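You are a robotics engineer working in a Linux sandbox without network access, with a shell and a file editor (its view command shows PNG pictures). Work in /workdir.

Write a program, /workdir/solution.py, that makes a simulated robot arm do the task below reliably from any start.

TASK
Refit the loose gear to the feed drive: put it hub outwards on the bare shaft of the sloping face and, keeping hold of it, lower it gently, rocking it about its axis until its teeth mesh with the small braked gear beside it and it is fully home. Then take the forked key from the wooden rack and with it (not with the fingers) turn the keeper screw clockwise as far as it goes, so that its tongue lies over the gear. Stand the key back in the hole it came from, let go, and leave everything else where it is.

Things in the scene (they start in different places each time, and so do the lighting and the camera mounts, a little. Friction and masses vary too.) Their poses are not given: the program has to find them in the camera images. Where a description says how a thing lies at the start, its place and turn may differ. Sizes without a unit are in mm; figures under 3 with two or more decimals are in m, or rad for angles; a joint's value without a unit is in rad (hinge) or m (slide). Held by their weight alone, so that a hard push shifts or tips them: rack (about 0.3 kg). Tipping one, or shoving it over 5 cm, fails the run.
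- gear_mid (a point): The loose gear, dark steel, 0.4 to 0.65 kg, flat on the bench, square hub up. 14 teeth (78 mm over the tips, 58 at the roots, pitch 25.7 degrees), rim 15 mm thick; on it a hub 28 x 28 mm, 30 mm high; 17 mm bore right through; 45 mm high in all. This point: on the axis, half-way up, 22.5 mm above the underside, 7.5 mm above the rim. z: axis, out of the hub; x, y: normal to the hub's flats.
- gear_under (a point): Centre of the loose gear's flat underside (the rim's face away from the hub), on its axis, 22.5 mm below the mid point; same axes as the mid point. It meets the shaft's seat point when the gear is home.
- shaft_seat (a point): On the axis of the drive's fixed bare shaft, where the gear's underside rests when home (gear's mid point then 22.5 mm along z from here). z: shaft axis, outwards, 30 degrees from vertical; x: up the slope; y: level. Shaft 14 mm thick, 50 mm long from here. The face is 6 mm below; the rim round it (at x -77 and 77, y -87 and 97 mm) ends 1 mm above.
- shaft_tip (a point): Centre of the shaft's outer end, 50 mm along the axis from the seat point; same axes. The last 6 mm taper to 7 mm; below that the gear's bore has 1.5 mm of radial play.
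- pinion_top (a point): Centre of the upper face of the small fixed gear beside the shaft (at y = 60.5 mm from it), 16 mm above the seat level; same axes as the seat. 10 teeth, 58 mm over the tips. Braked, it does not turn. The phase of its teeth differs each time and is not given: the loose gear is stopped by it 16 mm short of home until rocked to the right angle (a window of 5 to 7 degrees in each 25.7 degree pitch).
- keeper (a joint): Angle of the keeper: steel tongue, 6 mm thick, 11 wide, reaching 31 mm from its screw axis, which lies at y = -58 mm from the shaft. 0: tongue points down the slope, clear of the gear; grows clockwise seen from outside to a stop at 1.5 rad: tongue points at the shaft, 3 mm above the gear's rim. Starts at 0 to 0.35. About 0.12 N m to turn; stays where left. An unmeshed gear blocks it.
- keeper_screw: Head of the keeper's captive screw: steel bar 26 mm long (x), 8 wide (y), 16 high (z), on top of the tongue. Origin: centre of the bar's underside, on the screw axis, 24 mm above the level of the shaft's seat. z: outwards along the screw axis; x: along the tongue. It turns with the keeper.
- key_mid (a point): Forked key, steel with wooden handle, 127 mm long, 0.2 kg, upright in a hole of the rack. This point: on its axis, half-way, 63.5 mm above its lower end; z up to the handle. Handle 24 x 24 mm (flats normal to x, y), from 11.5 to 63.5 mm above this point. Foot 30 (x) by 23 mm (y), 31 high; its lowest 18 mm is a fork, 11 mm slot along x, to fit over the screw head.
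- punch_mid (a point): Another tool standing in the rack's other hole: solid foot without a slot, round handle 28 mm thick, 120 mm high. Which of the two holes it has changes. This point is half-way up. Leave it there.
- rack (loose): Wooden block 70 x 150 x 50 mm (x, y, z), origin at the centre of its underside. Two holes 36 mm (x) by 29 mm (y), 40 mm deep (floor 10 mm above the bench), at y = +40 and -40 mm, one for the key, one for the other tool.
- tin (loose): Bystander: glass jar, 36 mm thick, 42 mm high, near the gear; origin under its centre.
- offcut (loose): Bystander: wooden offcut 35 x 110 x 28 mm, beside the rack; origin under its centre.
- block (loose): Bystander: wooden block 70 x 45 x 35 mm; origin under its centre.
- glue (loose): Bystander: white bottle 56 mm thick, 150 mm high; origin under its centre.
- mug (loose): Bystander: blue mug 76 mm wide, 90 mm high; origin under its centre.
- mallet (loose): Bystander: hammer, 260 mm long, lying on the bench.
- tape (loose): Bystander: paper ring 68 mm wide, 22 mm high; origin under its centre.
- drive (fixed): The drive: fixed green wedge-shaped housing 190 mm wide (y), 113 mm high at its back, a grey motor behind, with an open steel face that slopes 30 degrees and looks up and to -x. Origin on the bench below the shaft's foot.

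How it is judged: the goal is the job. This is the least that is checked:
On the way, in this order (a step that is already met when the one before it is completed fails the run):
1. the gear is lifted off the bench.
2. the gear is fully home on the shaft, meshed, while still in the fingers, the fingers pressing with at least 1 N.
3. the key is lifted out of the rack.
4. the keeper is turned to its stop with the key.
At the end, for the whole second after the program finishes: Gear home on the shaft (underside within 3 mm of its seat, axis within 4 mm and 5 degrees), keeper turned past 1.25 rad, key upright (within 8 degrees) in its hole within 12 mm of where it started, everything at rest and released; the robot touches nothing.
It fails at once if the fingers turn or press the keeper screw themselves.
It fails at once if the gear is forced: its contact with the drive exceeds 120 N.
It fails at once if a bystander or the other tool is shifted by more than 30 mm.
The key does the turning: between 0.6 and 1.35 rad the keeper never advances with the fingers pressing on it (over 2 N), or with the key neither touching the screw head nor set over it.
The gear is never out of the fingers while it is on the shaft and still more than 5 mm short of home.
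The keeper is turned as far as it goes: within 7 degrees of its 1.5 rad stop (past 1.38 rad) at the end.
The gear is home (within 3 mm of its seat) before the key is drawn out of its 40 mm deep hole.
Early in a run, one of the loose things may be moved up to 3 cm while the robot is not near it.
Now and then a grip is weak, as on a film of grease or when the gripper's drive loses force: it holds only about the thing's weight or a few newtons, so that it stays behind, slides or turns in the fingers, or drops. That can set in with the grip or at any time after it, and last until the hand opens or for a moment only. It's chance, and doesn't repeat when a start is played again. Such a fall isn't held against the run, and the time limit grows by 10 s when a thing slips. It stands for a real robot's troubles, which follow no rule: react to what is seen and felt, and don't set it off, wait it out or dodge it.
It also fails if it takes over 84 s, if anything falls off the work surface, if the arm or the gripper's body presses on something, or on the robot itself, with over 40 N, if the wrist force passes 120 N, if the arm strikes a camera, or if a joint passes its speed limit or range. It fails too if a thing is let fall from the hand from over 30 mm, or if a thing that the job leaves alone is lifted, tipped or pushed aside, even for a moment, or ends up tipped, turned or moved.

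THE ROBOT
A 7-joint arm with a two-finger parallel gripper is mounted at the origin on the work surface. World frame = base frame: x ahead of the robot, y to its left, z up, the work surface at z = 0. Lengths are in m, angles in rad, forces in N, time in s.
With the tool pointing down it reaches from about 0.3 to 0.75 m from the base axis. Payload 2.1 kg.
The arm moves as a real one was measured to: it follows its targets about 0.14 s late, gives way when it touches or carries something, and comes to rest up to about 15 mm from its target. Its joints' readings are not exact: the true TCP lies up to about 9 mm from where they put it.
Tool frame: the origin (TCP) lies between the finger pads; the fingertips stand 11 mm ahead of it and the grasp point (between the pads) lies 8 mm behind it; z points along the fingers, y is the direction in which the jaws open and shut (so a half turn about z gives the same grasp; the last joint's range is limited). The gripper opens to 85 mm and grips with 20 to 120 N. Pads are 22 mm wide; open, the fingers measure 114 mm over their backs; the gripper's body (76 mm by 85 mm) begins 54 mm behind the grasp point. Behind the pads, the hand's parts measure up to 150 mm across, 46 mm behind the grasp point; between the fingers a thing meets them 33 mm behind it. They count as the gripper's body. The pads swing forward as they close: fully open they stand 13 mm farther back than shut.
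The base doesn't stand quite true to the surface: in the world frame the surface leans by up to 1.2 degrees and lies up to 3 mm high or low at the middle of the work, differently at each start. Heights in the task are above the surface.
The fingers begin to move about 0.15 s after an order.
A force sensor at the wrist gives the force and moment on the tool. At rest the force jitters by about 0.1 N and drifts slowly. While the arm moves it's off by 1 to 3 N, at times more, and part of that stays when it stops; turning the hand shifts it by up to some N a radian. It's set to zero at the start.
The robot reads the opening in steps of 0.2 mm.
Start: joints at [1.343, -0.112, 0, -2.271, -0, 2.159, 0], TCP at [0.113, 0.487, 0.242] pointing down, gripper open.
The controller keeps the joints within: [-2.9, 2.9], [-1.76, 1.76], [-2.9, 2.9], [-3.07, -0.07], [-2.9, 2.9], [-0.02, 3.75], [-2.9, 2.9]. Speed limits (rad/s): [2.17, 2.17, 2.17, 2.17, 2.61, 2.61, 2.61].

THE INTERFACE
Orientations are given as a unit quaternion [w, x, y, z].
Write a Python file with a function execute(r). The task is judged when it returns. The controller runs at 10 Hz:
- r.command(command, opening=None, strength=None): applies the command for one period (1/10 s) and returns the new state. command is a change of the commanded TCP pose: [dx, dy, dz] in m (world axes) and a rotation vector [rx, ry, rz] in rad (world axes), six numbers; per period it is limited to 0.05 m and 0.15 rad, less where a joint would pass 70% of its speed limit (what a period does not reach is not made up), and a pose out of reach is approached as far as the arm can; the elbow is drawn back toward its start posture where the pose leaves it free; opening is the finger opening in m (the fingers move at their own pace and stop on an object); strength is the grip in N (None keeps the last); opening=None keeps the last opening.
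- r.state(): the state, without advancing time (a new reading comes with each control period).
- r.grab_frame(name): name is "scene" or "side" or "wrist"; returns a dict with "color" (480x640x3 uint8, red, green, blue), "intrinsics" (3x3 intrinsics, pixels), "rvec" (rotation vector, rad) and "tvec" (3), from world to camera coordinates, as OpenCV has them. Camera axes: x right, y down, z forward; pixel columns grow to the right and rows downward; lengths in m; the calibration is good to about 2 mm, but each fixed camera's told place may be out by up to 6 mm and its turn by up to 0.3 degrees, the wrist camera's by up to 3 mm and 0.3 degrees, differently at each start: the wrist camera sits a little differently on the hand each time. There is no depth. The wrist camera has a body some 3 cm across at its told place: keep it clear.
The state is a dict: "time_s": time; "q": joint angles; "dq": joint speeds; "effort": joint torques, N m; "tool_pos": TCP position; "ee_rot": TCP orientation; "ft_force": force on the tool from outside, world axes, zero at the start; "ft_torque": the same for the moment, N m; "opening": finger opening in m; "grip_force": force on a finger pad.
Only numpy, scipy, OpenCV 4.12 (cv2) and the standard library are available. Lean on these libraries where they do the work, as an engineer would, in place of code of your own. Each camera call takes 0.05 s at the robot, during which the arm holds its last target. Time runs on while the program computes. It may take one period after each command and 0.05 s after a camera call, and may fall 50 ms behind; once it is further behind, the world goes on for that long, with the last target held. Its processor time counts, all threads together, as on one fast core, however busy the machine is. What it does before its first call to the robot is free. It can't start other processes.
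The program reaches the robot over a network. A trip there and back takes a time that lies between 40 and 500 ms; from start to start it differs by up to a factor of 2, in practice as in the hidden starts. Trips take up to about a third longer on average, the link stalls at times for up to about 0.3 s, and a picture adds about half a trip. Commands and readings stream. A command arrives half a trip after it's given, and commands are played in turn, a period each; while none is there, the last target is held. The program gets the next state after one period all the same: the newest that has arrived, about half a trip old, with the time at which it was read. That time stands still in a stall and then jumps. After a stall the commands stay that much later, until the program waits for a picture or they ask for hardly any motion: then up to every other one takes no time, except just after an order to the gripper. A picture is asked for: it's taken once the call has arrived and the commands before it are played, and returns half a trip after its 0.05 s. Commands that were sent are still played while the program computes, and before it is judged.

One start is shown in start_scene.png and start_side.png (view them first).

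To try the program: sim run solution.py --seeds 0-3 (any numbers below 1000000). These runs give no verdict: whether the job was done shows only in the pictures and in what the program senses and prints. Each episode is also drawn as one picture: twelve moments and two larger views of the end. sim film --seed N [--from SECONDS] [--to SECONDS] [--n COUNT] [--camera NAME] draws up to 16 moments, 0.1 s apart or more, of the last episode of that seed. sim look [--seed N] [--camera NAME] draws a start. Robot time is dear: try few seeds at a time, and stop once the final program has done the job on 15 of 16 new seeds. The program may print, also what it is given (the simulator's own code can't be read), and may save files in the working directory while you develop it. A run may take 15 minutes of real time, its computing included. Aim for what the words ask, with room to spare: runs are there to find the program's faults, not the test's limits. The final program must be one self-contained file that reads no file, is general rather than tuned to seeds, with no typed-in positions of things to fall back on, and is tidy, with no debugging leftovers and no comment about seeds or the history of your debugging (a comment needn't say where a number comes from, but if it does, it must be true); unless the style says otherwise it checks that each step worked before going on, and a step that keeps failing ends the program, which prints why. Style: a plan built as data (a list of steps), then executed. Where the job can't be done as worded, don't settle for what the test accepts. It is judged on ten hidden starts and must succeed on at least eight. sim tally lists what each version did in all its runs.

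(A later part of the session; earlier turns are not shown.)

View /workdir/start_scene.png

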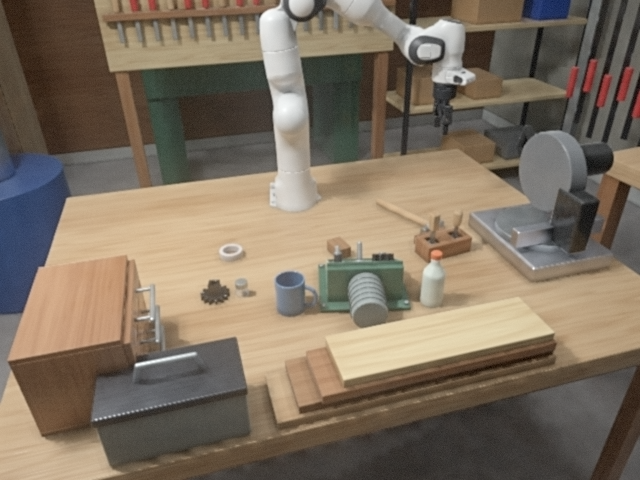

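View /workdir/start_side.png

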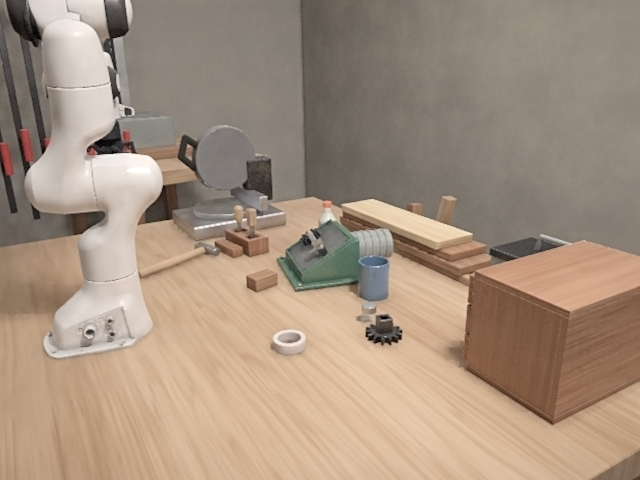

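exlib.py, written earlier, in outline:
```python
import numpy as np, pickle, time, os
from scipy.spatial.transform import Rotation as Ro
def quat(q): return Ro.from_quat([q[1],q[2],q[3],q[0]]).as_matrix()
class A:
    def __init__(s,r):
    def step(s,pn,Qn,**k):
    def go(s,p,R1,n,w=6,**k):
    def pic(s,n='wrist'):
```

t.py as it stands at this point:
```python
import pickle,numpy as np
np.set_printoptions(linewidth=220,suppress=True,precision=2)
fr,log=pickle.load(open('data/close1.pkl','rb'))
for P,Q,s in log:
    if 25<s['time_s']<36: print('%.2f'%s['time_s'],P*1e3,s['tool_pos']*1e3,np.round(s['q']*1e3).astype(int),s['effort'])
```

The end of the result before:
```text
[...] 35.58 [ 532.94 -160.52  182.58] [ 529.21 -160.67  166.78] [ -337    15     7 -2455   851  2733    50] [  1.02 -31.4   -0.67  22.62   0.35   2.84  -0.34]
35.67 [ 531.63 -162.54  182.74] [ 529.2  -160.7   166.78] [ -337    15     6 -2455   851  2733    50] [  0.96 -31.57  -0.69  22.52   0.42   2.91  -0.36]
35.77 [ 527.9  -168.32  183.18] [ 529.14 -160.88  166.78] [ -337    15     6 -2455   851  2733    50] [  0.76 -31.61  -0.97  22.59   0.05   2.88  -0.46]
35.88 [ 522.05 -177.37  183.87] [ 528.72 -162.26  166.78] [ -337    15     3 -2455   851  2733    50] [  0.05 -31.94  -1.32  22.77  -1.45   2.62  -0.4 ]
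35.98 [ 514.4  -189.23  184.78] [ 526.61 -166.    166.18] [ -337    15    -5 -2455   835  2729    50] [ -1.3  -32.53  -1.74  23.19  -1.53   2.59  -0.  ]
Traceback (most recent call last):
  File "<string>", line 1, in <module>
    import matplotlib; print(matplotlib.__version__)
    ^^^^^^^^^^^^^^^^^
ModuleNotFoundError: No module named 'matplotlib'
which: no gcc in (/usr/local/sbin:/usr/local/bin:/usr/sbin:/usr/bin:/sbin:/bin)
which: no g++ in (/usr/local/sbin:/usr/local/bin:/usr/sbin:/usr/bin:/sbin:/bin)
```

```bash
cd /workdir; cat > armmodel.py <<'E'
import numpy as np
from scipy.spatial.transform import Rotation as Ro
DH=[(0,.333,0),(0,0,-np.pi/2),(0,.316,np.pi/2),(.0825,0,np.pi/2),(-.0825,.384,-np.pi/2),(0,0,np.pi/2),(.088,0,np.pi/2)]
def frames(q):
    T=np.eye(4);out=[]
    for (a,d,al),t in zip(DH,q):
        c,s,ca,sa=np.cos(t),np.sin(t),np.cos(al),np.sin(al)
        T=T@np.array([[c,-s,0,a],[s*ca,c*ca,-sa,-d*sa],[s*sa,c*sa,ca,d*ca],[0,0,0,1]]); out.append(T)
    return np.array(out)
def jac(F,p,n=7):
    J=np.vstack([np.cross(F[:,:3,2],p-F[:,:3,3]).T,F[:,:3,2].T]); J[:,n:]=0; return J
if __name__=='__main__':
    import pickle
    from exlib import quat
    fr,log=pickle.load(open('data/close1.pkl','rb'))
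    for i in (0,100,200,300):
        s=log[i][2];F=frames(s['q'])[-1]
        print(F[:3,:3].T@(s['tool_pos']-F[:3,3]),Ro.from_matrix(F[:3,:3].T@quat(s['ee_rot'])).as_rotvec())
E
python3 armmodel.py
```

```text
[ 3.44298863e-17 -6.90780086e-16  2.69400000e-01] [ 1.78761384e-15  1.79735817e-16 -2.57408591e-17]
[7.32337439e-16 2.77425547e-16 2.69400000e-01] [-4.97026623e-16  1.72617150e-15  3.40782787e-16]
[-9.23183799e-17 -5.63629704e-16  2.69400000e-01] [ 1.67942325e-15 -8.32649585e-17  2.96053574e-16]
[-5.68655532e-16 -4.52144530e-16  2.69400000e-01] [ 1.10067699e-15 -1.25192919e-15  5.81882672e-16]
```

```bash
cd /workdir; cat >> armmodel.py <<'E'
Q0=np.array([1.343,-.112,0,-2.271,0,2.159,0])
MASS=np.array([4.97,.647,3.229,3.588,1.226,1.667,.7355+1.2])
COM=np.array([[.0039,.0021,-.0476],[-.0031,-.0287,.0035],[.0275,.0393,-.0665],[-.0532,.1044,.0275],[-.012,.0411,-.0384],[.0601,-.0141,-.0105],[0.0,0,.125]])
INE=np.array([.02,.02,.03,.025,.025,.004,.008])
def tcp(F): return F[-1,:3,3]+.2694*F[-1,:3,2]
def massmat(F,arm):
    M=np.diag(arm).astype(float)
    for i in range(7):
        J=jac(F,F[i,:3,3]+F[i,:3,:3]@COM[i],i+1); M+=MASS[i]*J[:3].T@J[:3]+INE[i]*J[3:].T@J[3:]
    return M
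def ik(qd,P,Q,kn):
    q=qd.copy()
    for it in range(3):
        F=frames(q);p=tcp(F);J=jac(F,p); e=np.r_[P-p,Ro.from_matrix(Q@F[-1,:3,:3].T).as_rotvec()]
        Ji=J.T@np.linalg.inv(J@J.T+1e-5*np.eye(6)); q=q+Ji@e
        if it==0: q=q+kn*(np.eye(7)-Ji@J)@(Q0-qd)
    return q
class Plant:
    dt=.005
    def __init__(s,p,q):
        s.p=p;s.q=q.copy();s.v=np.zeros(7);s.qd=q.copy();s.qf=q.copy();s.fr=np.zeros(7);s.n=0;s.F=np.zeros(6);s.qd0=q.copy();s.ph=1
    def target(s,P,Q): s.qd0=s.qd; s.qd=ik(s.qd,P,Q,s.p['kn'][0]); s.ph=0
    def step(s):
        p=s.p;dt=s.dt
        if s.n%10==0:
            F=frames(s.q); J=jac(F,F[-1,:3,3]+p['L'][0]*F[-1,:3,2]); s.J=jac(F,tcp(F))
            s.K=J.T@(np.repeat(p['kx'],3)[:,None]*J)+np.diag(p['kq']); s.D=J.T@(np.repeat(p['dx'],3)[:,None]*J)+np.diag(p['dq'])
            s.A=np.linalg.inv(massmat(F,p['arm'])+dt*s.D)*dt; s.dA=np.diag(s.A)
        s.n+=1; s.ph=min(1,s.ph+dt/p['ramp'][0])
        s.qf=s.qd0+(s.qd-s.qd0)*s.ph
        v=s.v+s.A@(s.K@(s.qf-s.q)-s.D@s.v+s.J.T@s.F+p['off']+s.fr)
        f=p['f']
        for i in (0,1,2,3,4,5,6,0,1,2,3,4,5,6):
            n=min(f[i],max(-f[i],s.fr[i]-v[i]/s.dA[i])); v+=s.A[i]*(n-s.fr[i]); s.fr[i]=n
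        s.v=v; s.q=s.q+dt*v
P0=dict(kn=[.04],L=[.107],kx=[400,15],kq=[40,30,50,25,35,25,10],dx=[37,2],dq=[4,6,5,5,3,2,1],arm=[.3,.3,.3,.3,.1,.1,.1],ramp=[.05],f=[.9,1,.6,.7,.7,.4,.4],off=[0]*7)
P0={k:np.array(v,float) for k,v in P0.items()}
E
sed -i "/^if __name__/,/as_rotvec())$/d" armmodel.py
cat > fitarm.py <<'E'
import os; os.environ['OMP_NUM_THREADS']='1'; os.environ['OPENBLAS_NUM_THREADS']='1'
from armmodel import *
import pickle,glob
from multiprocessing import Pool
np.set_printoptions(linewidth=200,suppress=True,precision=3)
logs=[pickle.load(open(glob.glob('data/ex1*')[0],'rb'))[1],pickle.load(open('data/close1.pkl','rb'))[1][:80],pickle.load(open('data/dyn.pkl','rb'))[1][:125]]
keys=list(P0); 
def unpack(x):
    p={};i=0
    for k in keys:
        n=len(P0[k]); p[k]=P0[k]+x[i:i+n]*.5 if k=='off' else P0[k]*np.exp(x[i:i+n]); i+=n
    return p,np.array([.03,.03,.13])+.1*x[i:]
def sim(log,p,rtt):
    t=np.array([l[2]['time_s'] for l in log]); tp=np.zeros(len(t)); br=np.r_[0,np.where(np.diff(t)>.21)[0]+1,len(t)] if len(t)<100 else [0,len(t)]
    for a,b in zip(br[:-1],br[1:]):
        k=np.arange(b-a)*.1; tp[a:b]=np.percentile(t[a:b]-k,70)+k-.1+rtt
    pl=Plant(p,Q0); T=[];Qs=[]
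    for i,(P,Q,_) in enumerate(log):
        pl.target(P,Q); n=20 if i==len(log)-1 else int(round((tp[i+1]-tp[i])/pl.dt))
        for j in range(n): pl.step(); T.append(tp[i]+(j+1)*pl.dt); Qs.append(pl.q)
    Qs=np.array(Qs); q=np.array([np.interp(t,T,Qs[:,j]) for j in range(7)]).T
    qm=np.array([l[2]['q'] for l in log]); pos=np.array([tcp(frames(a)) for a in q])-[l[2]['tool_pos'] for l in log]
    return (q-qm)*1e3,pos*1e3
def res(x):
    p,rtt=unpack(x); r=[]
    for l,t in zip(logs,rtt):
        a,b=sim(l,p,t); r+=[.1*a.ravel(),b.ravel()]
    r=np.concatenate(r); r=np.sign(r)*np.sqrt(2*(np.sqrt(1+r*r)-1))
    return np.r_[r,2*x]
if __name__=='__main__':
    x=np.zeros(sum(map(len,P0.values()))+3); pool=Pool(4); r=res(x); lam=1
    for it in range(25):
        J=(np.array(pool.map(res,x+.02*np.eye(len(x))))-r).T/.02
        c=[x-np.linalg.solve(J.T@J+l*np.eye(len(x)),J.T@r) for l in (1,30,300,3000)]; rs=pool.map(res,c); i=np.argmin([a@a for a in rs])
        print(it,r@r,flush=True)
        if rs[i]@rs[i]>r@r*.998: break
        x,r=c[i],rs[i]
    p,rtt=unpack(x); print(p,rtt); pickle.dump(p,open('arm.pkl','wb'))
    for l,t in zip(logs,rtt):
        a,b=sim(l,p,t); print(np.sqrt((a**2).mean(0)),np.sqrt((b**2).mean(0)))
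E
time python3 fitarm.py
```

```text
0 62544.203891696954
1 51075.514976167426
2 37815.337107386775
3 23515.61852795849
4 16432.25958113729
5 15697.633650292326
6 15466.206630315497
7 15305.17159334887
8 15158.948357506844
9 15042.157181588935
10 14940.073550046221
11 14856.868226284721
12 14804.026982397749
13 14766.546593236146
{'kn': array([0.009]), 'L': array([0.024]), 'kx': array([665.306, 395.098]), 'kq': array([ 1.433,  8.39 ,  4.471, 56.258,  2.502, 27.111,  4.433]), 'dx': array([48.374, 68.577]), 'dq': array([22.131,  7.237, 14.191, 12.6  ,  1.154,  3.365,  0.211]), 'arm': array([0.547, 0.335, 0.18 , 0.733, 0.1  , 0.145, 0.209]), 'ramp': array([0.04]), 'f': array([0.057, 1.599, 1.347, 1.325, 0.253, 1.398, 0.47 ]), 'off': array([-1.798,  2.355,  2.679, -2.853,  1.261,  0.285, -1.025])} [0.105 0.113 0.203]
[68.59  14.939 66.962  8.77  19.22  10.684 17.63 ] [1.649 1.827 4.541]
[ 66.395 104.401  77.086  22.703  60.581  19.036  44.758] [ 2.184  7.77  46.949]
[21.149 15.633 28.657  7.603 23.44  12.943 21.146] [5.058 5.385 6.378]

real	3m37.848s
user	13m8.062s
sys	0m0.423s
```

```bash
cd /workdir; cat > t.py <<'E'
from fitarm import *
for l in logs[:2]:
    a,b=sim(l,P0,.03)
    for i in range(0,len(l),2): print('%.2f'%l[i][2]['time_s'],np.round(l[i][2]['q'],2),np.round(a[i]),np.round(b[i],1))
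E
python3 t.py
```

```text
0.53 [ 1.34 -0.11 -0.   -2.27  0.    2.16 -0.  ] [-0. -0. -0.  1. -0. -0.  0.] [0.2 0.3 0.4]
0.73 [ 1.34 -0.11 -0.01 -2.27  0.    2.16 -0.  ] [-5. -2. -9. -1.  0. -0.  0.] [ 6.9 -1.9  0.8]
0.93 [ 1.31 -0.12 -0.04 -2.28  0.    2.16 -0.  ] [-19. -23. -22. -12.  -5.  -7.  -0.] [ 18.1 -11.    5. ]
1.13 [ 1.25 -0.15 -0.09 -2.31 -0.01  2.15 -0.02] [-27. -39. -34. -19. -19. -15.  -1.] [ 24.5 -21.2   8.5]
1.33 [ 1.17 -0.2  -0.16 -2.33 -0.03  2.13 -0.04] [-25. -35. -48. -12. -23. -15.  -3.] [ 26.6 -26.1   8.5]
1.52 [ 1.08 -0.22 -0.22 -2.33 -0.04  2.12 -0.07] [-10. -24. -60.  -2. -23. -12.  -2.] [ 23.7 -26.    7.1]
1.73 [ 1.   -0.22 -0.28 -2.31 -0.05  2.11 -0.1 ] [ 19. -15. -70.  15. -21. -18.   3.] [ 18.3 -19.7   9.6]
1.93 [ 0.93 -0.21 -0.31 -2.28 -0.05  2.09 -0.12] [ 55.   4. -79.  24. -21. -15.  10.] [12.4 -9.7  5.4]
2.11 [ 0.89 -0.19 -0.31 -2.25 -0.05  2.09 -0.13] [ 85.   4. -82.  17. -21. -11.  16.] [3.7 0.2 2.3]
2.33 [ 0.88 -0.17 -0.3  -2.24 -0.05  2.09 -0.13] [ 97.  -3. -91.  10. -21. -11.  16.] [0.9 0.6 2.6]
2.53 [ 0.86 -0.17 -0.28 -2.24 -0.05  2.08 -0.13] [ 115.   -6. -113.   10.  -21.  -10.   16.] [ 1.4 -0.4  2.8]
2.73 [ 0.84 -0.17 -0.26 -2.24 -0.05  2.08 -0.13] [ 135.   -6. -131.   10.  -21.  -10.   16.] [1.  0.4 2.4]
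3.08 [ 0.82 -0.17 -0.24 -2.24 -0.05  2.08 -0.13] [ 156.   -6. -152.   10.  -21.  -10.   16.] [0.6 0.8 1.9]
3.28 [ 0.8  -0.17 -0.24 -2.24 -0.05  2.08 -0.13] [ 158.   -6. -169.   10.  -22.  -11.   25.] [ 4.2 -6.1  1.3]
3.49 [ 0.73 -0.17 -0.24 -2.24 -0.05  2.08 -0.12] [ 173.  -16. -205.    3.  -41.  -11.   47.] [  7.9 -18.8   1.6]
3.69 [ 0.65 -0.17 -0.27 -2.25 -0.05  2.07 -0.09] [ 188.  -38. -229.   -7.  -62.  -12.   62.] [  5.2 -26.7   4.5]
3.88 [ 0.57 -0.18 -0.3  -2.25 -0.05  2.07 -0.06] [ 207.  -47. -247.   -7.  -74.  -12.   69.] [  2.5 -27.8   5.6]
4.08 [ 0.49 -0.18 -0.33 -2.25 -0.05  2.07 -0.03] [ 236.  -47. -267.   -5.  -76.  -12.   70.] [ -0.3 -23.4   4.6]
4.28 [ 0.42 -0.18 -0.35 -2.25 -0.05  2.07 -0.01] [ 273.  -46. -288.    4.  -76.  -12.   67.] [  0.5 -15.4   6.1]
4.48 [ 0.37 -0.18 -0.35 -2.24 -0.05  2.07  0.01] [ 309.  -38. -302.    9.  -76.  -12.   62.] [ 1.1 -5.   4.4]
4.68 [ 0.35 -0.18 -0.34 -2.24 -0.05  2.07  0.01] [ 328.  -34. -309.    9.  -76.  -12.   63.] [1.  0.7 2.7]
4.88 [ 0.33 -0.17 -0.32 -2.23 -0.05  2.07  0.02] [ 346.  -34. -331.    9.  -76.  -12.   59.] [ 1.  -1.3  2.5]
5.09 [ 0.31 -0.17 -0.3  -2.23 -0.05  2.07  0.02] [ 370.  -36. -355.    9.  -76.  -12.   59.] [ 1.  -1.   2.8]
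5.43 [ 0.28 -0.17 -0.27 -2.23 -0.05  2.07  0.02] [ 400.  -37. -384.    9.  -76.  -12.   59.] [1.  0.3 2.6]
5.64 [ 0.26 -0.17 -0.26 -2.23 -0.05  2.07  0.02] [ 407.  -37. -394.    9.  -78.  -12.   59.] [ 1.  -1.7  2.2]
5.83 [ 0.23 -0.17 -0.26 -2.23 -0.05  2.07 -0.  ] [ 418.  -37. -419.    9.  -95.  -12.   58.] [  0.5 -11.6   0.6]
6.04 [ 0.16 -0.17 -0.28 -2.23 -0.05  2.07 -0.08] [ 442.  -46. -458.    9. -119.  -16.   55.] [ -2.6 -22.5   0.3]
6.24 [ 0.09 -0.17 -0.31 -2.23 -0.05  2.07 -0.18] [ 466.  -62. -484.    9. -137.  -18.   61.] [ -5.5 -24.8   1.5]
6.42 [ 0.03 -0.17 -0.34 -2.23 -0.05  2.07 -0.27] [ 497.  -67. -510.   14. -142.  -18.   66.] [ -5.5 -22.8   1.2]
6.63 [-0.03 -0.17 -0.37 -2.23 -0.05  2.07 -0.37] [ 544.  -69. -546.   24. -142.  -18.   73.] [ -2.2 -18.6   1.5]
6.83 [-0.08 -0.15 -0.38 -2.21 -0.05  2.07 -0.43] [ 590.  -79. -576.   21. -142.  -18.   85.] [ -0.3 -11.2   2.1]
7.03 [-0.11 -0.13 -0.38 -2.19 -0.05  2.07 -0.46] [ 618.  -88. -585.   12. -142.  -18.  102.] [ 1.7 -1.7  3.4]
7.23 [-0.13 -0.13 -0.36 -2.19 -0.05  2.07 -0.46] [ 637.  -88. -605.    9. -142.  -18.  104.] [ 0.7 -1.4  2.9]
7.44 [-0.16 -0.13 -0.33 -2.19 -0.05  2.07 -0.46] [ 661.  -87. -632.   10. -142.  -18.  104.] [ 0.2 -2.3  2.3]
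7.62 [-0.18 -0.12 -0.31 -2.19 -0.05  2.07 -0.46] [ 683.  -87. -652.   10. -142.  -18.  105.] [ 0.6 -1.7  2. ]
0.21 [ 1.34 -0.11 -0.   -2.27 -0.    2.16 -0.  ] [-0. -0. -0.  1.  0. -0.  0.] [0.2 0.3 0.4]
0.42 [ 1.34 -0.11 -0.   -2.27  0.    2.16  0.  ] [-6. -1. -9. -2. -0. -0. 11.] [ 7.3 -2.5 -0.5]
0.60 [ 1.32 -0.11 -0.03 -2.29 -0.    2.16  0.02] [-22. -12. -21. -14.  -0.   2.  22.] [ 18.4 -10.1  -0.1]
0.80 [ 1.26 -0.12 -0.07 -2.32  0.    2.17  0.06] [-34. -28. -32. -28. -10.   7.  32.] [ 26.9 -19.4   1.7]
1.02 [ 1.17 -0.15 -0.14 -2.36 -0.01  2.19  0.12] [-35. -25. -44. -24. -18.  11.  41.] [ 30.  -25.4   1.5]
1.21 [ 1.08 -0.15 -0.2  -2.37 -0.02  2.21  0.19] [-25. -18. -57. -14. -16.  11.  41.] [ 28.5 -27.1   2.4]
1.41 [ 0.98 -0.14 -0.25 -2.37 -0.02  2.23  0.25] [ -4.   5. -70.   6. -15.  11.  40.] [ 26.9 -25.3  -0.4]
1.62 [ 0.89 -0.1  -0.3  -2.34 -0.02  2.24  0.31] [ 29.  31. -85.  35.  -2.   1.  32.] [ 25.5 -18.5  -0.4]
1.81 [ 0.82 -0.03 -0.33 -2.27 -0.02  2.25  0.36] [ 62.  35. -98.  39.  24.  -2.  12.] [18.7 -8.9 -0.3]
2.01 [ 0.77  0.03 -0.33 -2.21  0.    2.25  0.39] [  98.   21. -109.   24.   25.   -2.   -1.] [8.4 0.4 0.8]
2.21 [ 0.76  0.06 -0.32 -2.19  0.01  2.25  0.4 ] [ 116.    4. -114.    8.   22.   -2.   -5.] [1.3 4.5 2.6]
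2.41 [ 0.74  0.06 -0.3  -2.19  0.01  2.25  0.41] [ 132.    3. -135.    6.   22.   -2.  -12.] [1.8 1.5 2.5]
2.77 [ 0.71  0.06 -0.27 -2.19  0.01  2.25  0.41] [ 163.    3. -167.    6.   22.   -2.  -13.] [1.7 1.3 2.6]
2.98 [ 0.7   0.06 -0.26 -2.19  0.01  2.25  0.41] [ 174.    5. -180.    7.   25.   -2.  -13.] [2.6 0.5 2.6]
3.16 [ 0.67  0.07 -0.26 -2.18  0.01  2.25  0.41] [ 190.   13. -203.   12.   35.   -2.  -27.] [ 5.3 -1.8  1.5]
3.37 [ 0.63  0.09 -0.25 -2.16  0.01  2.25  0.38] [ 205.   20. -221.   16.   54.   -2.  -45.] [ 6.3 -1.6  0.8]
3.58 [ 0.59  0.12 -0.25 -2.13  0.01  2.25  0.35] [ 228.   17. -236.   11.   61.   -2.  -42.] [3.4 2.7 1.6]
3.75 [ 0.57  0.13 -0.23 -2.12  0.01  2.25  0.34] [ 246.   12. -250.    6.   62.   -2.  -38.] [1.  4.7 2.8]
3.98 [ 0.56  0.13 -0.21 -2.12  0.01  2.25  0.34] [ 261.   11. -268.    4.   62.   -2.  -38.] [1.3 2.  2.9]
4.33 [ 0.54  0.13 -0.19 -2.12  0.01  2.25  0.34] [ 282.   11. -290.    3.   62.   -2.  -38.] [1.2 1.8 3. ]
4.53 [ 0.53  0.13 -0.19 -2.12  0.01  2.25  0.34] [ 291.   10. -301.    2.   62.    6.  -47.] [3.3 0.3 3.4]
4.72 [ 0.5   0.13 -0.19 -2.13  0.01  2.28  0.29] [ 308.   -7. -328.  -24.   46.   29.  -54.] [ 2.9 -8.7  3.7]
4.94 [ 0.44  0.09 -0.19 -2.2   0.01  2.37  0.2 ] [ 332.  -41. -364.  -53.   -5.   46.  -42.] [ -0.3 -20.9   7.6]
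5.14 [ 0.38  0.02 -0.22 -2.3   0.01  2.48  0.06] [ 346.  -60. -386.  -61.  -44.   53.  -25.] [ -3.7 -23.4   7.7]
5.32 [ 0.33 -0.05 -0.26 -2.38  0.02  2.57 -0.09] [ 358.  -68. -405.  -55.  -60.   51.  -15.] [ -5.  -21.1   6.6]
5.53 [ 0.29 -0.11 -0.32 -2.47  0.12  2.68 -0.35] [ 383.  -78. -440.  -40. -141.   44.   35.] [ -4.6 -21.7   6.2]
5.74 [ 0.28 -0.14 -0.41 -2.51  0.27  2.74 -0.62] [ 402.  -95. -467.  -29. -223.   39.   98.] [ -4.7 -22.    6. ]
5.94 [ 0.28 -0.15 -0.48 -2.51  0.41  2.76 -0.86] [ 444. -120. -503.  -26. -318.   42.  185.] [ -3.9 -15.3   5.8]
6.13 [ 0.28 -0.15 -0.52 -2.51  0.49  2.76 -0.99] [ 473. -140. -516.  -26. -392.   46.  268.] [-2.  -5.7  6.6]
6.33 [ 0.28 -0.15 -0.52 -2.51  0.51  2.76 -1.02] [ 480. -144. -516.  -27. -415.   46.  299.] [-1.  -1.6  7.5]
6.54 [ 0.28 -0.15 -0.51 -2.51  0.52  2.76 -1.03] [ 488. -144. -525.  -27. -425.   47.  305.] [-1.2 -2.1  7.1]
6.90 [ 0.25 -0.15 -0.48 -2.51  0.53  2.76 -1.04] [ 519. -144. -557.  -27. -436.   48.  313.] [-1.4 -2.4  5.7]
7.09 [ 0.24 -0.15 -0.48 -2.51  0.56  2.76 -1.06] [ 577. -144. -617.  -27. -444.   63.  320.] [ 0.  -2.8  0.6]
7.30 [ 0.24 -0.14 -0.48 -2.51  0.65  2.76 -1.14] [ 783. -150. -822.  -12. -431.   93.  299.] [  6.5  -4.3 -11.6]
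7.48 [ 0.23 -0.07 -0.48 -2.47  0.76  2.76 -1.24] [ 1087.  -192. -1124.     1.  -480.   121.   323.] [ 11.6  -7.1 -19.8]
7.69 [ 0.2   0.03 -0.45 -2.41  0.87  2.76 -1.34] [ 1379.  -294. -1415.   -12.  -634.   146.   433.] [ 11.9  -7.2 -13.1]
7.90 [ 0.15  0.11 -0.41 -2.36  0.92  2.76 -1.38] [ 1481.  -399. -1526.   -47.  -775.   153.   538.] [ 4.3 -3.9 -1. ]
8.09 [ 0.11  0.13 -0.37 -2.34  0.92  2.76 -1.39] [ 1515.  -450. -1564.   -65.  -831.   158.   577.] [ 1.1 -0.2  2.5]
8.30 [ 0.08  0.13 -0.34 -2.33  0.92  2.76 -1.39] [ 1541.  -465. -1596.   -68.  -879.   159.   611.] [-0.2 -0.9  1. ]
8.64 [ 0.03  0.13 -0.29 -2.33  0.92  2.76 -1.39] [ 1571.  -479. -1630.   -69.  -925.   160.   643.] [-0.4 -1.3  1.6]
```

```bash
cd /workdir; sed -i 's/q=q+kn\*(np.eye(7)-Ji@J)@(Q0-qd)/q=q-kn*(np.eye(7)-Ji@J)[:,2]*qd[2]/; s/kn=\[.04\]/kn=[.07]/' armmodel.py; sed -i 's/np.array(\[.03,.03,.13\])/np.array([.11,.11,.22])/' fitarm.py; time python3 fitarm.py
```

```text
0 7636.589742206144
1 4436.062627976264
2 3771.918161288024
3 3682.062222757771
4 3656.643118475216
5 3644.443154121007
6 3637.1157944090965
{'kn': array([0.079]), 'L': array([0.081]), 'kx': array([497.434,  30.557]), 'kq': array([ 40.366,  42.86 ,  88.824,  42.523, 152.907,  20.139,  11.486]), 'dx': array([47.229,  4.508]), 'dq': array([ 8.909,  9.697, 11.827,  9.197, 14.59 ,  2.517,  1.265]), 'arm': array([0.238, 1.009, 0.283, 0.435, 0.069, 0.101, 0.081]), 'ramp': array([0.057]), 'f': array([0.439, 2.079, 1.311, 1.301, 3.642, 0.462, 0.515]), 'off': array([ 0.194,  1.396, -0.201, -0.691,  0.009, -0.038, -0.137])} [0.103 0.11  0.245]
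[2.979 1.779 2.419 1.383 1.902 1.59  3.079] [0.632 0.904 0.497]
[38.511  3.031 39.16   2.657 11.972  3.201  7.863] [1.153 1.286 0.462]
[21.297 15.937 21.927 14.018 17.301  5.476 12.34 ] [5.912 7.912 1.672]

real	1m44.395s
user	6m9.347s
sys	0m0.297s
```

```bash
cd /workdir; cat > t.py <<'E'
from fitarm import *
p=pickle.load(open('arm.pkl','rb'))
for l,rt in ((logs[2],.245),):
    a,b=sim(l,p,rt)
    for i in range(0,len(l),2): print('%.2f'%l[i][2]['time_s'],np.round(l[i][2]['q'],3),np.round(a[i]),np.round(b[i],1),np.round(l[i][2]['effort'],1))
E
python3 t.py
```

```text
0.06 [ 1.343 -0.112  0.    -2.272 -0.     2.159  0.   ] [-0. -0. -0.  1.  0. -0. -0.] [0.1 0.3 0.4] [ -0.5 -26.   -0.6  22.5   0.5   2.5  -0. ]
0.26 [ 1.342 -0.112 -0.003 -2.275 -0.     2.159 -0.   ] [ 1. -0.  3.  4.  0. -0.  0.] [-1.4  1.9  1.7] [ -2.2 -28.5  -2.2  21.7   0.    3.    0.5]
0.46 [ 1.324 -0.129 -0.017 -2.304 -0.004  2.172  0.009] [ 9. 14. 12. 23.  4. -7. -6.] [-9.1  9.   2.9] [ -2.5 -30.1  -2.4  21.6  -0.6   3.    0.4]
0.66 [ 1.273 -0.212 -0.048 -2.398 -0.049  2.21   0.051] [ 25.  48.  17.  50.  19. -10. -18.] [-16.9  20.3  -1. ] [ -2.3 -26.9  -1.9  21.9  -0.5   3.    0.4]
0.86 [ 1.175 -0.356 -0.092 -2.534 -0.12   2.255  0.099] [ 51.  69.  21.  61.  28. -10. -15.] [-23.1  29.9  -3.5] [ -1.6 -20.4  -0.5  22.1  -0.5   3.    0.4]
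0.95 [ 1.115 -0.429 -0.117 -2.598 -0.159  2.278  0.117] [ 64.  71.  23.  59.  30. -12. -10.] [-25.3  33.   -3.7] [ -1.3 -17.4   0.2  22.2  -0.4   3.2   0.3]
1.26 [ 0.889 -0.626 -0.198 -2.763 -0.263  2.357  0.134] [ 66.  37.   4.  28.  -4. -10.  19.] [-11.4  22.5  -1.5] [ 3.4 -8.7  4.4 23.  -0.5  3.6 -0.1]
1.46 [ 0.802 -0.667 -0.228 -2.804 -0.31   2.414  0.155] [-22.  -4. -49.   1. -37.  13.   2.] [ 15.9 -19.3   1.6] [-3.8 -9.2 -1.  23.  -0.2  3.5  0.3]
1.66 [ 0.642 -0.669 -0.315 -2.817 -0.37   2.519  0.154] [-16.  -8. -42.   1. -23.  11.   1.] [  9.4 -17.7   2.6] [ 0.2 -6.4  3.3 22.2 -0.4  3.6 -0.5]
1.87 [ 0.508 -0.642 -0.396 -2.814 -0.387  2.638  0.139] [  3.   8. -31.   9. -13.   6.   7.] [ 5.5 -9.6  0.1] [ 0.8 -5.7  4.5 23.8 -0.2  3.6 -0.4]
2.06 [ 0.44  -0.573 -0.443 -2.781 -0.387  2.728  0.137] [ 12.  15. -28.  16. -12.   1.   8.] [ 5.6 -7.4 -0.4] [ 0.2 -8.4  4.5 23.   1.6  3.6 -0.3]
2.26 [ 0.407 -0.497 -0.461 -2.738 -0.366  2.781  0.133] [ 17.   9. -22.   9. -14.  -0.  11.] [ 2.7 -2.2 -1.3] [ -0.1 -11.7   4.7  22.4   1.7   3.8  -0.4]
2.44 [ 0.398 -0.462 -0.459 -2.72  -0.34   2.797  0.121] [ 19.   1. -21.   2. -20.   2.  15.] [ 0.7  0.3 -1.1] [ -0.9 -12.7   5.2  22.8   1.6   3.8  -0.3]
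2.67 [ 0.381 -0.456 -0.437 -2.718 -0.312  2.799  0.104] [ 22.  -1. -26.   1. -23.   3.  18.] [ 0.5  0.2 -0.8] [ -0.9 -11.9   4.5  22.6   1.8   3.8  -0.3]
2.83 [ 0.368 -0.446 -0.415 -2.718 -0.29   2.813  0.096] [ 29.   6. -27.   1. -25.   5.  23.] [ 0.4  2.8 -3.4] [ -0.3 -10.9   4.6  21.4   1.7   3.7  -0.3]
3.06 [ 0.361 -0.389 -0.382 -2.718 -0.259  2.867  0.096] [ 31.   9. -31.   1. -27.   5.  23.] [ 0.1  2.4 -4.7] [ -1.  -13.8   3.5  21.9   1.7   3.8  -0.2]
3.26 [ 0.355 -0.326 -0.351 -2.718 -0.231  2.923  0.096] [ 32.   8. -35.   1. -29.   6.  23.] [ 0.3  1.4 -4. ] [ -1.  -16.2   2.7  22.4   1.6   3.8  -0. ]
3.46 [ 0.344 -0.283 -0.326 -2.712 -0.212  2.951  0.096] [ 31.   0. -39.   1. -30.   3.  23.] [ 0.6 -0.8 -0.7] [ -1.4 -18.4   2.1  22.1   1.7   3.8  -0.2]
3.66 [ 0.329 -0.275 -0.309 -2.706 -0.199  2.954  0.096] [ 33.   1. -38.   1. -27.   5.  22.] [ 0.8  0.3 -0.4] [ -0.9 -16.7   2.5  21.7   1.6   3.7  -0.4]
3.86 [ 0.315 -0.264 -0.292 -2.699 -0.183  2.963  0.091] [ 34.   2. -39.   4. -24.   2.  19.] [ 1.4 -0.1 -0.2] [ -0.9 -17.6   2.1  22.    1.6   3.8  -0.3]
4.05 [ 0.303 -0.249 -0.28  -2.686 -0.167  2.969  0.081] [ 33.  -0. -39.   2. -23.   2.  16.] [ 1.  -0.4  0.5] [ -0.9 -18.5   2.1  21.8   1.6   3.8  -0.4]
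4.26 [ 0.293 -0.241 -0.27  -2.676 -0.15   2.972  0.064] [ 32.  -2. -37.  -0. -21.   2.  14.] [ 0.2 -0.3  0.3] [ -0.9 -18.8   1.9  21.7   1.7   3.8  -0.4]
4.46 [ 0.285 -0.24  -0.262 -2.674 -0.135  2.972  0.044] [ 30.  -3. -35.  -2. -21.   2.  13.] [-0.4 -0.2 -0. ] [ -0.9 -19.3   2.   21.7   1.8   3.7  -0.3]
4.66 [ 0.277 -0.24  -0.253 -2.674 -0.123  2.972  0.028] [ 28.  -3. -32.  -2. -21.   2.  14.] [-0.4  0.1  0.1] [ -0.9 -19.8   2.   20.8   1.6   3.2  -0.3]
4.86 [ 0.268 -0.24  -0.241 -2.675 -0.113  2.972  0.017] [ 25.  -3. -28.  -3. -20.   2.  16.] [-0.8  0.4 -0.3] [ -0.9 -20.4   1.9  20.    1.5   2.9  -0.4]
5.03 [ 0.26  -0.24  -0.228 -2.68  -0.106  2.972  0.013] [ 23.  -3. -26.  -4. -20.   2.  17.] [-1.3  0.4 -0.8] [ -0.9 -21.4   1.8  20.1   1.5   2.9  -0.5]
5.26 [ 0.248 -0.24  -0.211 -2.688 -0.098  2.972  0.011] [ 21.  -3. -25.  -2. -18.   2.  16.] [-0.5  0.2  0.2] [ -0.9 -21.8   1.7  20.3   1.6   3.2  -0.4]
5.46 [ 0.238 -0.242 -0.198 -2.691 -0.092  2.972  0.009] [ 20.  -2. -23.  -2. -17.   2.  15.] [-0.4  0.1  0.1] [ -1.  -21.7   1.5  20.2   1.6   3.   -0.4]
5.66 [ 0.228 -0.245 -0.185 -2.694 -0.086  2.972  0.008] [ 19.  -2. -22.  -1. -16.   2.  13.] [-0.3  0.1 -0.1] [ -0.9 -21.6   1.5  20.    1.6   3.   -0.4]
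5.84 [ 0.221 -0.248 -0.176 -2.697 -0.08   2.972  0.005] [ 18.  -1. -21.  -1. -14.   2.  11.] [ 0.  -0.3 -0. ] [ -1.  -21.4   1.5  20.2   1.6   3.   -0.4]
6.04 [ 0.215 -0.249 -0.169 -2.698 -0.073  2.972 -0.   ] [ 16.  -2. -19.  -1. -13.   2.  12.] [-0.1 -0.4  0.3] [ -1.  -21.8   1.4  20.2   1.6   2.9  -0.3]
6.26 [ 0.206 -0.259 -0.16  -2.704 -0.066  2.971 -0.   ] [ 14.  -5. -17.  -3. -12.   2.  11.] [-0.5 -0.5  1. ] [ -1.  -21.4   1.3  20.2   1.6   2.8  -0.3]
6.46 [ 0.197 -0.277 -0.152 -2.712 -0.06   2.964 -0.   ] [ 13.  -4. -16.  -4. -10.   5.  10.] [-0.3 -0.4  0.9] [ -0.9 -20.6   1.5  20.4   1.5   2.9  -0.3]
6.64 [ 0.19  -0.294 -0.146 -2.72  -0.055  2.957 -0.001] [ 12.  -2. -15.  -3.  -9.   5.   8.] [-0.1 -0.4  0.5] [ -0.9 -20.1   1.4  20.5   1.6   2.8  -0.4]
6.86 [ 0.184 -0.304 -0.14  -2.725 -0.05   2.951 -0.005] [ 11.   0. -13.  -1.  -8.   5.   6.] [ 0.3 -0.3 -0.1] [ -1.  -19.6   1.4  20.5   1.6   2.7  -0.5]
7.04 [ 0.181 -0.305 -0.135 -2.726 -0.046  2.95  -0.01 ] [ 10.   1. -12.  -0.  -7.   4.   4.] [ 0.4 -0.2 -0.2] [ -0.9 -18.9   1.4  20.5   1.6   2.8  -0.4]
7.26 [ 0.179 -0.305 -0.131 -2.727 -0.042  2.95  -0.017] [  9.   1. -11.   0.  -5.   1.   3.] [ 0.2 -0.2 -0.3] [ -0.8 -17.4   1.3  20.5   1.5   2.8  -0.3]
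7.46 [ 0.178 -0.303 -0.127 -2.727 -0.039  2.95  -0.024] [  8.   2. -10.   0.  -3.   1.   1.] [ 0.1 -0.6 -0.7] [ -1.  -16.9   1.2  21.1   1.6   3.   -0.4]
7.65 [ 0.171 -0.301 -0.126 -2.726 -0.031  2.947 -0.04 ] [  2.  -1. -11.   0.  -2.   0.  -4.] [ 0.4 -3.6  0.4] [ -1.4 -20.6  -0.2  22.6   1.6   2.7  -0.4]
7.85 [ 0.154 -0.316 -0.13  -2.72  -0.025  2.918 -0.067] [  2.  -8. -11.  -2.  -2.   2.  -4.] [ 0.3 -3.9  3.1] [ -1.  -21.1  -0.4  22.7   1.6   2.9  -0.5]
8.06 [ 0.141 -0.363 -0.144 -2.715 -0.022  2.867 -0.097] [ -1. -10.  -7.  -4.  -1.   3.  -5.] [-0.2 -3.4  3.2] [ -0.8 -18.8   0.1  22.7   1.6   2.8  -0.5]
8.24 [ 0.132 -0.399 -0.15  -2.715 -0.018  2.835 -0.113] [ 1. -2. -2. -4.  2.  6. -1.] [-0.2 -0.6 -0. ] [ -0.5 -16.3   0.7  21.9   1.5   2.7  -0.4]
8.46 [ 0.131 -0.405 -0.15  -2.715 -0.012  2.829 -0.119] [-1. -3. -2. -4.  6.  6. -4.] [-0.3 -1.4  0.3] [ -1.2 -18.4   0.3  23.2   1.7   2.8  -0.3]
8.66 [ 0.127 -0.417 -0.15  -2.715  0.     2.819 -0.129] [-2. -4. -2. -4.  7.  6. -6.] [-0.1 -1.8  1.2] [ -0.9 -17.6   0.4  23.2   1.7   2.8  -0.4]
8.83 [ 0.125 -0.431 -0.15  -2.715  0.011  2.81  -0.135] [-1. -2. -2. -4.  8.  8. -7.] [-0.  -1.7  0.2] [ -0.9 -16.9   0.3  23.1   1.5   2.8  -0.4]
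9.06 [ 0.124 -0.44  -0.15  -2.715  0.021  2.805 -0.141] [-1.  0. -2. -4.  9.  8. -8.] [-0.  -1.8 -0.8] [ -0.9 -16.5   0.6  23.1   1.5   2.7  -0.3]
9.26 [ 0.124 -0.441 -0.15  -2.715  0.027  2.805 -0.144] [ -1.   1.  -2.  -4.  11.   8. -11.] [-0.  -1.6 -0.9] [ -0.7 -16.1   1.2  22.7   1.5   2.7  -0.4]
9.46 [ 0.124 -0.441 -0.149 -2.716  0.028  2.805 -0.146] [ -3.   1.   5.  -4.  13.   7. -10.] [-0.1  0.6 -0.8] [ -0.5 -14.4   2.   21.9   1.5   2.9  -0.3]
9.64 [ 0.124 -0.44  -0.145 -2.719  0.028  2.805 -0.146] [-8.  2. 11. -2. 14.  7. -9.] [ 0.5  0.9 -0.4] [ -0.9 -13.6   1.8  22.    1.4   3.3  -0.4]
9.81 [ 0.122 -0.435 -0.137 -2.721  0.028  2.805 -0.146] [-12.   5.  14.  -0.  14.   7.  -9.] [ 1.   0.  -0.7] [ -1.1 -13.8   1.6  22.    1.3   3.8  -0.4]
10.06 [ 0.118 -0.405 -0.118 -2.722  0.03   2.83  -0.146] [-11.  10.  18.   0.  19.   7.  -9.] [ 0.8  2.1 -3. ] [ -0.6 -14.    1.6  21.5   1.5   3.7   0.1]
10.25 [ 0.118 -0.358 -0.097 -2.722  0.038  2.877 -0.146] [-11.  11.  18.   0.  17.   7.  -5.] [ 0.5  2.  -3.7] [ -0.5 -15.9   1.1  21.8   1.5   3.8   0.4]
10.46 [ 0.118 -0.302 -0.074 -2.722  0.04   2.932 -0.128] [-14.  11.  21.   0.  16.   9.   0.] [ 0.7  2.2 -3.2] [ -0.6 -17.6   1.1  22.1   1.3   3.8   0.5]
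10.66 [ 0.111 -0.264 -0.051 -2.72   0.044  2.966 -0.107] [ -5.   4.   9.   6.  26.  -2. -15.] [1.5 0.7 0.5] [  1.1 -19.8  -1.3  23.5   1.4   3.1  -0.4]
10.86 [ 0.115 -0.258 -0.054 -2.713  0.048  2.97  -0.103] [-4.  3.  9.  5. 21.  0. -8.] [1.9 1.  1.1] [  1.5 -18.5  -1.   22.9   1.4   2.9  -0.2]
11.06 [ 0.119 -0.251 -0.058 -2.706  0.045  2.977 -0.085] [-3.  5.  7.  7. 18. -1. -5.] [2.5 1.2 1.3] [  1.6 -18.8  -1.2  23.2   1.4   3.   -0.1]
11.26 [ 0.125 -0.244 -0.065 -2.696  0.039  2.982 -0.067] [-3.  2.  6.  7. 16. -2. -6.] [2.2 0.6 2. ] [  1.4 -19.4  -1.3  23.3   1.4   2.9  -0.1]
11.45 [ 0.131 -0.242 -0.074 -2.687  0.03   2.981 -0.053] [-2.  0.  4.  6. 17. -6. -9.] [1.5 0.4 1.8] [  2.1 -19.6  -1.6  23.7   1.8   2.7  -0.4]
11.66 [ 0.14  -0.241 -0.087 -2.68   0.021  2.975 -0.045] [ -3.   0.   4.   4.  14.  -6. -12.] [ 0.7 -0.   1. ] [  1.4 -20.   -1.3  23.1   1.4   2.7  -0.3]
11.84 [ 0.145 -0.241 -0.096 -2.677  0.012  2.969 -0.043] [  1.   0.   1.   4.  17. -10. -19.] [-0.2  0.  -0.1] [  1.8 -20.3  -1.4  22.8   1.3   2.6  -0.5]
12.06 [ 0.159 -0.241 -0.11  -2.673  0.012  2.958 -0.049] [-11.   0.  14.   0.  17.  -1. -17.] [-0.1  0.2 -0. ] [  0.2 -20.4   0.2  20.4  -0.3   2.7  -0.4]
12.22 [ 0.159 -0.241 -0.11  -2.675  0.012  2.955 -0.056] [-11.   0.  14.  -2.  17.   1. -20.] [-0.7  0.2 -0.8] [  0.2 -20.9   0.5  20.3  -0.3   2.8  -0.4]
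12.46 [ 0.159 -0.241 -0.11  -2.681  0.012  2.955 -0.063] [-11.   0.  14.  -1.  17.   1. -17.] [-0.2  0.4 -0.1] [  0.1 -21.3   1.2  20.5  -0.3   2.8  -0.3]
```

```bash
cd /workdir; python3 - <<'E'
s=open('armmodel.py').read()
s=s.replace("v=s.v+s.A@(s.K@(s.qf-s.q)-s.D@s.v+s.J.T@s.F+p['off']+s.fr)","s.tau=s.K@(s.qf-s.q)-s.D@s.v\n        v=s.v+s.A@(s.tau+s.J.T@s.F+p['off']+s.fr)")
s=s.replace("f=[.9,1,.6,.7,.7,.4,.4]","f=[1,1.3,1,1.2,1.1,.5,.4]")
open('armmodel.py','w').write(s)
s=open('fitarm.py').read()
s=s.replace("Qs.append(pl.q)","Qs.append(np.r_[pl.q,pl.tau])").replace("for j in range(7)]).T","for j in range(14)]).T; tau=q[:,7:]; q=q[:,:7]")
s=s.replace("return (q-qm)*1e3,pos*1e3","w=np.ones((len(t),1))\n    if len(t)>100: w[:22]=.05\n    return w*(q-qm)*1e3,w*pos*1e3,w*(np.array([l[2]['effort'] for l in log])-tau)")
s=s.replace("keys=list(P0); ","""keys=list(P0)
def Yg(q):
    F=frames(q); Y=[np.eye(7)]
    for i in range(1,7):
        for c in np.vstack([np.zeros(3),np.eye(3)]): Y.append(jac(F,F[i,:3,3]+F[i,:3,:3]@c,i+1)[2][:,None])
    return np.hstack(Y)
Y=np.vstack([Yg(l[2]['q'])*(.05 if len(lg)>100 and i<22 else 1) for lg in logs for i,l in enumerate(lg)]); Yi=np.linalg.pinv(Y,1e-6)
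""")
s=s.replace("r=[]\n","r=[];E=[]\n").replace("a,b=sim(l,p,t); r+=[.1*a.ravel(),b.ravel()]","a,b,c=sim(l,p,t); r+=[.1*a.ravel(),b.ravel()]; E.append(c.ravel())\n    E=np.concatenate(E); E=E-Y@(Yi@E); r.append(5*E); res.E=E.reshape(-1,7); res.c=Yi@E")
s=s.replace("a,b=sim(l,p,t); print","a,b,c=sim(l,p,t); print")+"    res(x); print(res.E.std(0))\n"
open('fitarm.py','w').write(s)
E
time python3 fitarm.py
```

```text
0 8800.884892629336
1 5102.92312803297
2 4861.614308112321
3 4827.417594959021
{'kn': array([0.079]), 'L': array([0.097]), 'kx': array([360.848,  14.799]), 'kq': array([21.835, 32.073, 41.863, 23.843, 38.206, 19.472, 10.177]), 'dx': array([35.892,  2.037]), 'dq': array([3.66 , 7.493, 4.264, 5.382, 3.692, 2.04 , 1.064]), 'arm': array([0.05 , 0.441, 0.049, 0.123, 0.022, 0.143, 0.028]), 'ramp': array([0.063]), 'f': array([0.464, 1.498, 0.848, 0.873, 1.083, 0.446, 0.411]), 'off': array([ 0.08 ,  1.056, -0.15 , -0.491,  0.015, -0.013, -0.11 ])} [0.109 0.111 0.221]
[4.038 2.233 3.448 1.505 0.227 1.139 1.873] [0.789 1.08  0.487]
[37.478  4.426 37.242  3.379 10.904  2.354  7.581] [1.129 1.406 0.658]
[17.514  5.799 20.63   2.15  15.558  5.315 11.993] [0.934 1.806 1.841]
[0.604 0.293 0.551 0.68  0.545 0.22  0.201]

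real	1m10.117s
user	4m3.801s
sys	0m0.264s
```

```bash
cd /workdir; cat > t.py <<'E'
from armmodel import *
from exlib import Rz,Ry,DOWN
np.set_printoptions(linewidth=200,suppress=True,precision=2)
def go(q,p,R,n,w=0):
    F=frames(q);p0=tcp(F);R0=F[-1,:3,:3];rv=Ro.from_matrix(R@R0.T).as_rotvec();m=0;mx=np.abs(q)
    for i in range(1,n+w+1):
        u=min(1,i/n);u=u*u*(3-2*u); qn=ik(q,p0+(p-p0)*u,Ro.from_rotvec(rv*u).as_matrix()@R0,.079); m=max(m,np.abs(qn-q).max());q=qn;mx=np.maximum(mx,np.abs(q))
    return q,m,mx
for gy in (-.3,.3):
  qg=go(go(Q0,np.array([.45,0,.5]),DOWN,20)[0],np.array([.45,gy,.2]),Rz(gy*2)@DOWN,20,40)[0]
  for S in ([.5,0,.07],[.52,.08,.07],[.63,-.08,.07]):
    for yaw in (-.4,-.15,0,.4):
      D=Rz(yaw)@Ry(-np.pi/6); out=[]
      for a in (-np.pi/2,np.pi/2,0):
        q,m,mx=go(qg,S+D@[0,0,.15],D@Rz(a)@DOWN,22,10); q,m2,mx2=go(q,S+D@[0,0,.03 if a else .12],D@Rz(a)@DOWN,20,30)
        if a==0: q,m2,mx2=go(q,S+D@[0,0,.12],D@Rz(-1.7)@DOWN,20,3)
        out.append(f"{q[2:]} {m:.2f} {m2:.2f} {max(mx[6],mx2[6]):.2f}")
      print(gy,S,yaw,' | '.join(out))
E
python3 t.py
```

```text
-0.3 [0.5, 0, 0.07] -0.4 [ 1.69 -2.74 -0.74  3.31  2.81] 0.15 0.13 2.81 | [ 0.08 -2.59 -1.63  2.98  0.34] 0.06 0.10 0.54 | [ 0.39 -2.88 -0.65  2.98  2.8 ] 0.06 0.11 2.80
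-0.3 [0.5, 0, 0.07] -0.15 [ 1.78 -2.75 -0.88  3.47  2.61] 0.11 0.32 2.61 | [ 1.76 -2.73 -0.98  3.49 -0.44] 0.07 0.23 1.04 | [ 0.45 -2.97  0.24  3.13  1.78] 0.06 0.09 1.78
-0.3 [0.5, 0, 0.07] 0 [-0.15 -2.83 -0.06  3.44  1.62] 0.08 0.17 1.75 | [ 0.06 -2.83  0.03  3.44 -1.59] 0.10 0.08 1.64 | [ 0.32 -2.94  0.7   3.12  1.19] 0.06 0.09 1.19
-0.3 [0.5, 0, 0.07] 0.4 [-0.01 -2.59  1.63  2.98 -0.34] 0.06 0.07 0.36 | [-1.68 -2.7   0.98  3.31 -3.03] 0.17 0.17 3.04 | [ 0.15 -2.83  1.05  2.86  0.32] 0.08 0.12 1.30
-0.3 [0.52, 0.08, 0.07] -0.4 [ 1.84 -2.64 -0.64  3.17  2.9 ] 0.18 0.16 3.11 | [ 0.04 -2.53 -1.4   2.87  0.3 ] 0.06 0.06 0.31 | [ 0.17 -2.71 -0.91  2.79  3.17] 0.09 0.12 3.17
-0.3 [0.52, 0.08, 0.07] -0.15 [ 1.89 -2.66 -0.81  3.34  2.74] 0.14 0.16 2.74 | [ 0.09 -2.51 -1.67  3.04  0.26] 0.06 0.12 0.73 | [ 0.42 -2.83 -0.59  3.06  2.61] 0.06 0.11 2.61
-0.3 [0.52, 0.08, 0.07] 0 [ 1.91 -2.61 -1.12  3.46  2.84] 0.11 0.28 2.84 | [ 1.77 -2.53 -1.33  3.68  0.04] 0.07 0.36 1.05 | [ 0.49 -2.89  0.09  3.14  1.88] 0.06 0.09 1.88
-0.3 [0.52, 0.08, 0.07] 0.4 [-0.01 -2.5   1.74  3.08 -0.27] 0.06 0.09 0.60 | [-1.89 -2.63  1.03  3.39 -2.87] 0.15 0.22 2.87 | [ 0.17 -2.79  1.01  2.99  0.56] 0.06 0.12 1.04
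-0.3 [0.63, -0.08, 0.07] -0.4 [ 0.   -2.25 -1.2   3.04  2.94] 0.21 0.05 2.94 | [-0.03 -2.25 -1.19  3.05 -0.22] 0.05 0.04 0.67 | [-0.03 -2.47 -0.8   2.97  2.71] 0.08 0.13 2.71
-0.3 [0.63, -0.08, 0.07] -0.15 [-0.08 -2.39 -0.35  3.25  1.9 ] 0.12 0.04 1.90 | [-0.07 -2.4  -0.18  3.26 -1.38] 0.10 0.03 1.47 | [-0.08 -2.56 -0.11  3.11  1.82] 0.05 0.13 1.82
-0.3 [0.63, -0.08, 0.07] 0 [ 0.19 -2.32  0.89  3.2   0.63] 0.06 0.04 1.04 | [ 0.12 -2.29  1.01  3.18 -2.61] 0.16 0.05 2.61 | [-0.06 -2.52  0.56  3.07  1.07] 0.05 0.13 1.07
-0.3 [0.63, -0.08, 0.07] 0.4 [ 0.03 -2.23  1.12  2.87 -0.  ] 0.05 0.03 0.25 | [ 0.02 -2.22  1.13  2.87 -3.15] 0.24 0.03 3.15 | [-0.03 -2.38  0.88  2.77  0.32] 0.10 0.13 1.38
0.3 [0.5, 0, 0.07] -0.4 [ 0.27 -2.59 -1.64  2.97  3.48] 0.18 0.16 3.48 | [ 0.   -2.59 -1.63  2.98  0.34] 0.06 0.07 0.34 | [ 0.26 -2.86 -0.79  2.95  2.89] 0.08 0.12 2.89
0.3 [0.5, 0, 0.07] -0.15 [ 1.78 -2.74 -0.9   3.48  2.63] 0.13 0.25 2.63 | [ 0.1  -2.52 -2.02  3.14  0.43] 0.06 0.21 0.82 | [ 0.33 -2.97 -0.04  3.14  1.97] 0.06 0.09 1.97
0.3 [0.5, 0, 0.07] 0 [-0.05 -2.83 -0.02  3.44  1.59] 0.10 0.06 1.62 | [ 0.17 -2.83  0.07  3.44 -1.63] 0.08 0.20 1.78 | [ 0.21 -2.96  0.49  3.14  1.35] 0.06 0.09 1.35
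0.3 [0.5, 0, 0.07] 0.4 [-0.1  -2.59  1.63  2.98 -0.34] 0.06 0.11 0.58 | [-1.69 -2.75  0.71  3.31 -2.79] 0.15 0.13 2.79 | [ 0.09 -2.83  1.02  2.87  0.34] 0.06 0.12 1.22
0.3 [0.52, 0.08, 0.07] -0.4 [ 0.06 -2.53 -1.41  2.87  3.45] 0.22 0.06 3.45 | [-0.01 -2.53 -1.4   2.88  0.3 ] 0.06 0.04 0.30 | [ 0.12 -2.71 -0.92  2.78  3.18] 0.10 0.12 3.18
0.3 [0.52, 0.08, 0.07] -0.15 [ 0.32 -2.51 -1.67  3.01  3.39] 0.16 0.22 3.39 | [ 0.01 -2.51 -1.67  3.05  0.26] 0.06 0.08 0.52 | [ 0.27 -2.81 -0.76  3.03  2.74] 0.07 0.12 2.74
0.3 [0.52, 0.08, 0.07] 0 [ 1.89 -2.6  -1.17  3.48  2.9 ] 0.13 0.26 2.90 | [ 0.05 -2.47 -1.87  3.14  0.29] 0.05 0.16 0.84 | [ 0.36 -2.89 -0.18  3.14  2.07] 0.05 0.10 2.07
0.3 [0.52, 0.08, 0.07] 0.4 [-0.1  -2.5   1.74  3.07 -0.26] 0.06 0.15 0.81 | [-1.9  -2.65  0.9   3.38 -2.75] 0.13 0.19 2.75 | [ 0.12 -2.79  0.98  3.    0.58] 0.05 0.12 0.94
0.3 [0.63, -0.08, 0.07] -0.4 [-0.04 -2.25 -1.18  3.05  2.92] 0.19 0.04 2.92 | [-0.08 -2.26 -1.16  3.06 -0.24] 0.05 0.03 0.64 | [-0.05 -2.47 -0.8   2.97  2.71] 0.07 0.13 2.71
0.3 [0.63, -0.08, 0.07] -0.15 [-0.07 -2.4  -0.17  3.26  1.75] 0.11 0.03 1.75 | [-0.05 -2.4   0.03  3.26 -1.56] 0.10 0.03 1.56 | [-0.1  -2.56 -0.11  3.11  1.82] 0.05 0.13 1.82
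0.3 [0.63, -0.08, 0.07] 0 [ 0.1  -2.29  1.04  3.17  0.51] 0.07 0.05 1.10 | [ 0.02 -2.27  1.13  3.15 -2.7 ] 0.16 0.07 2.70 | [-0.07 -2.52  0.56  3.07  1.07] 0.07 0.13 1.07
0.3 [0.63, -0.08, 0.07] 0.4 [-0.01 -2.22  1.14  2.86 -0.01] 0.06 0.03 0.26 | [-0.04 -2.22  1.15  2.85 -3.16] 0.25 0.03 3.18 | [-0.05 -2.38  0.89  2.76  0.32] 0.11 0.13 1.38
```

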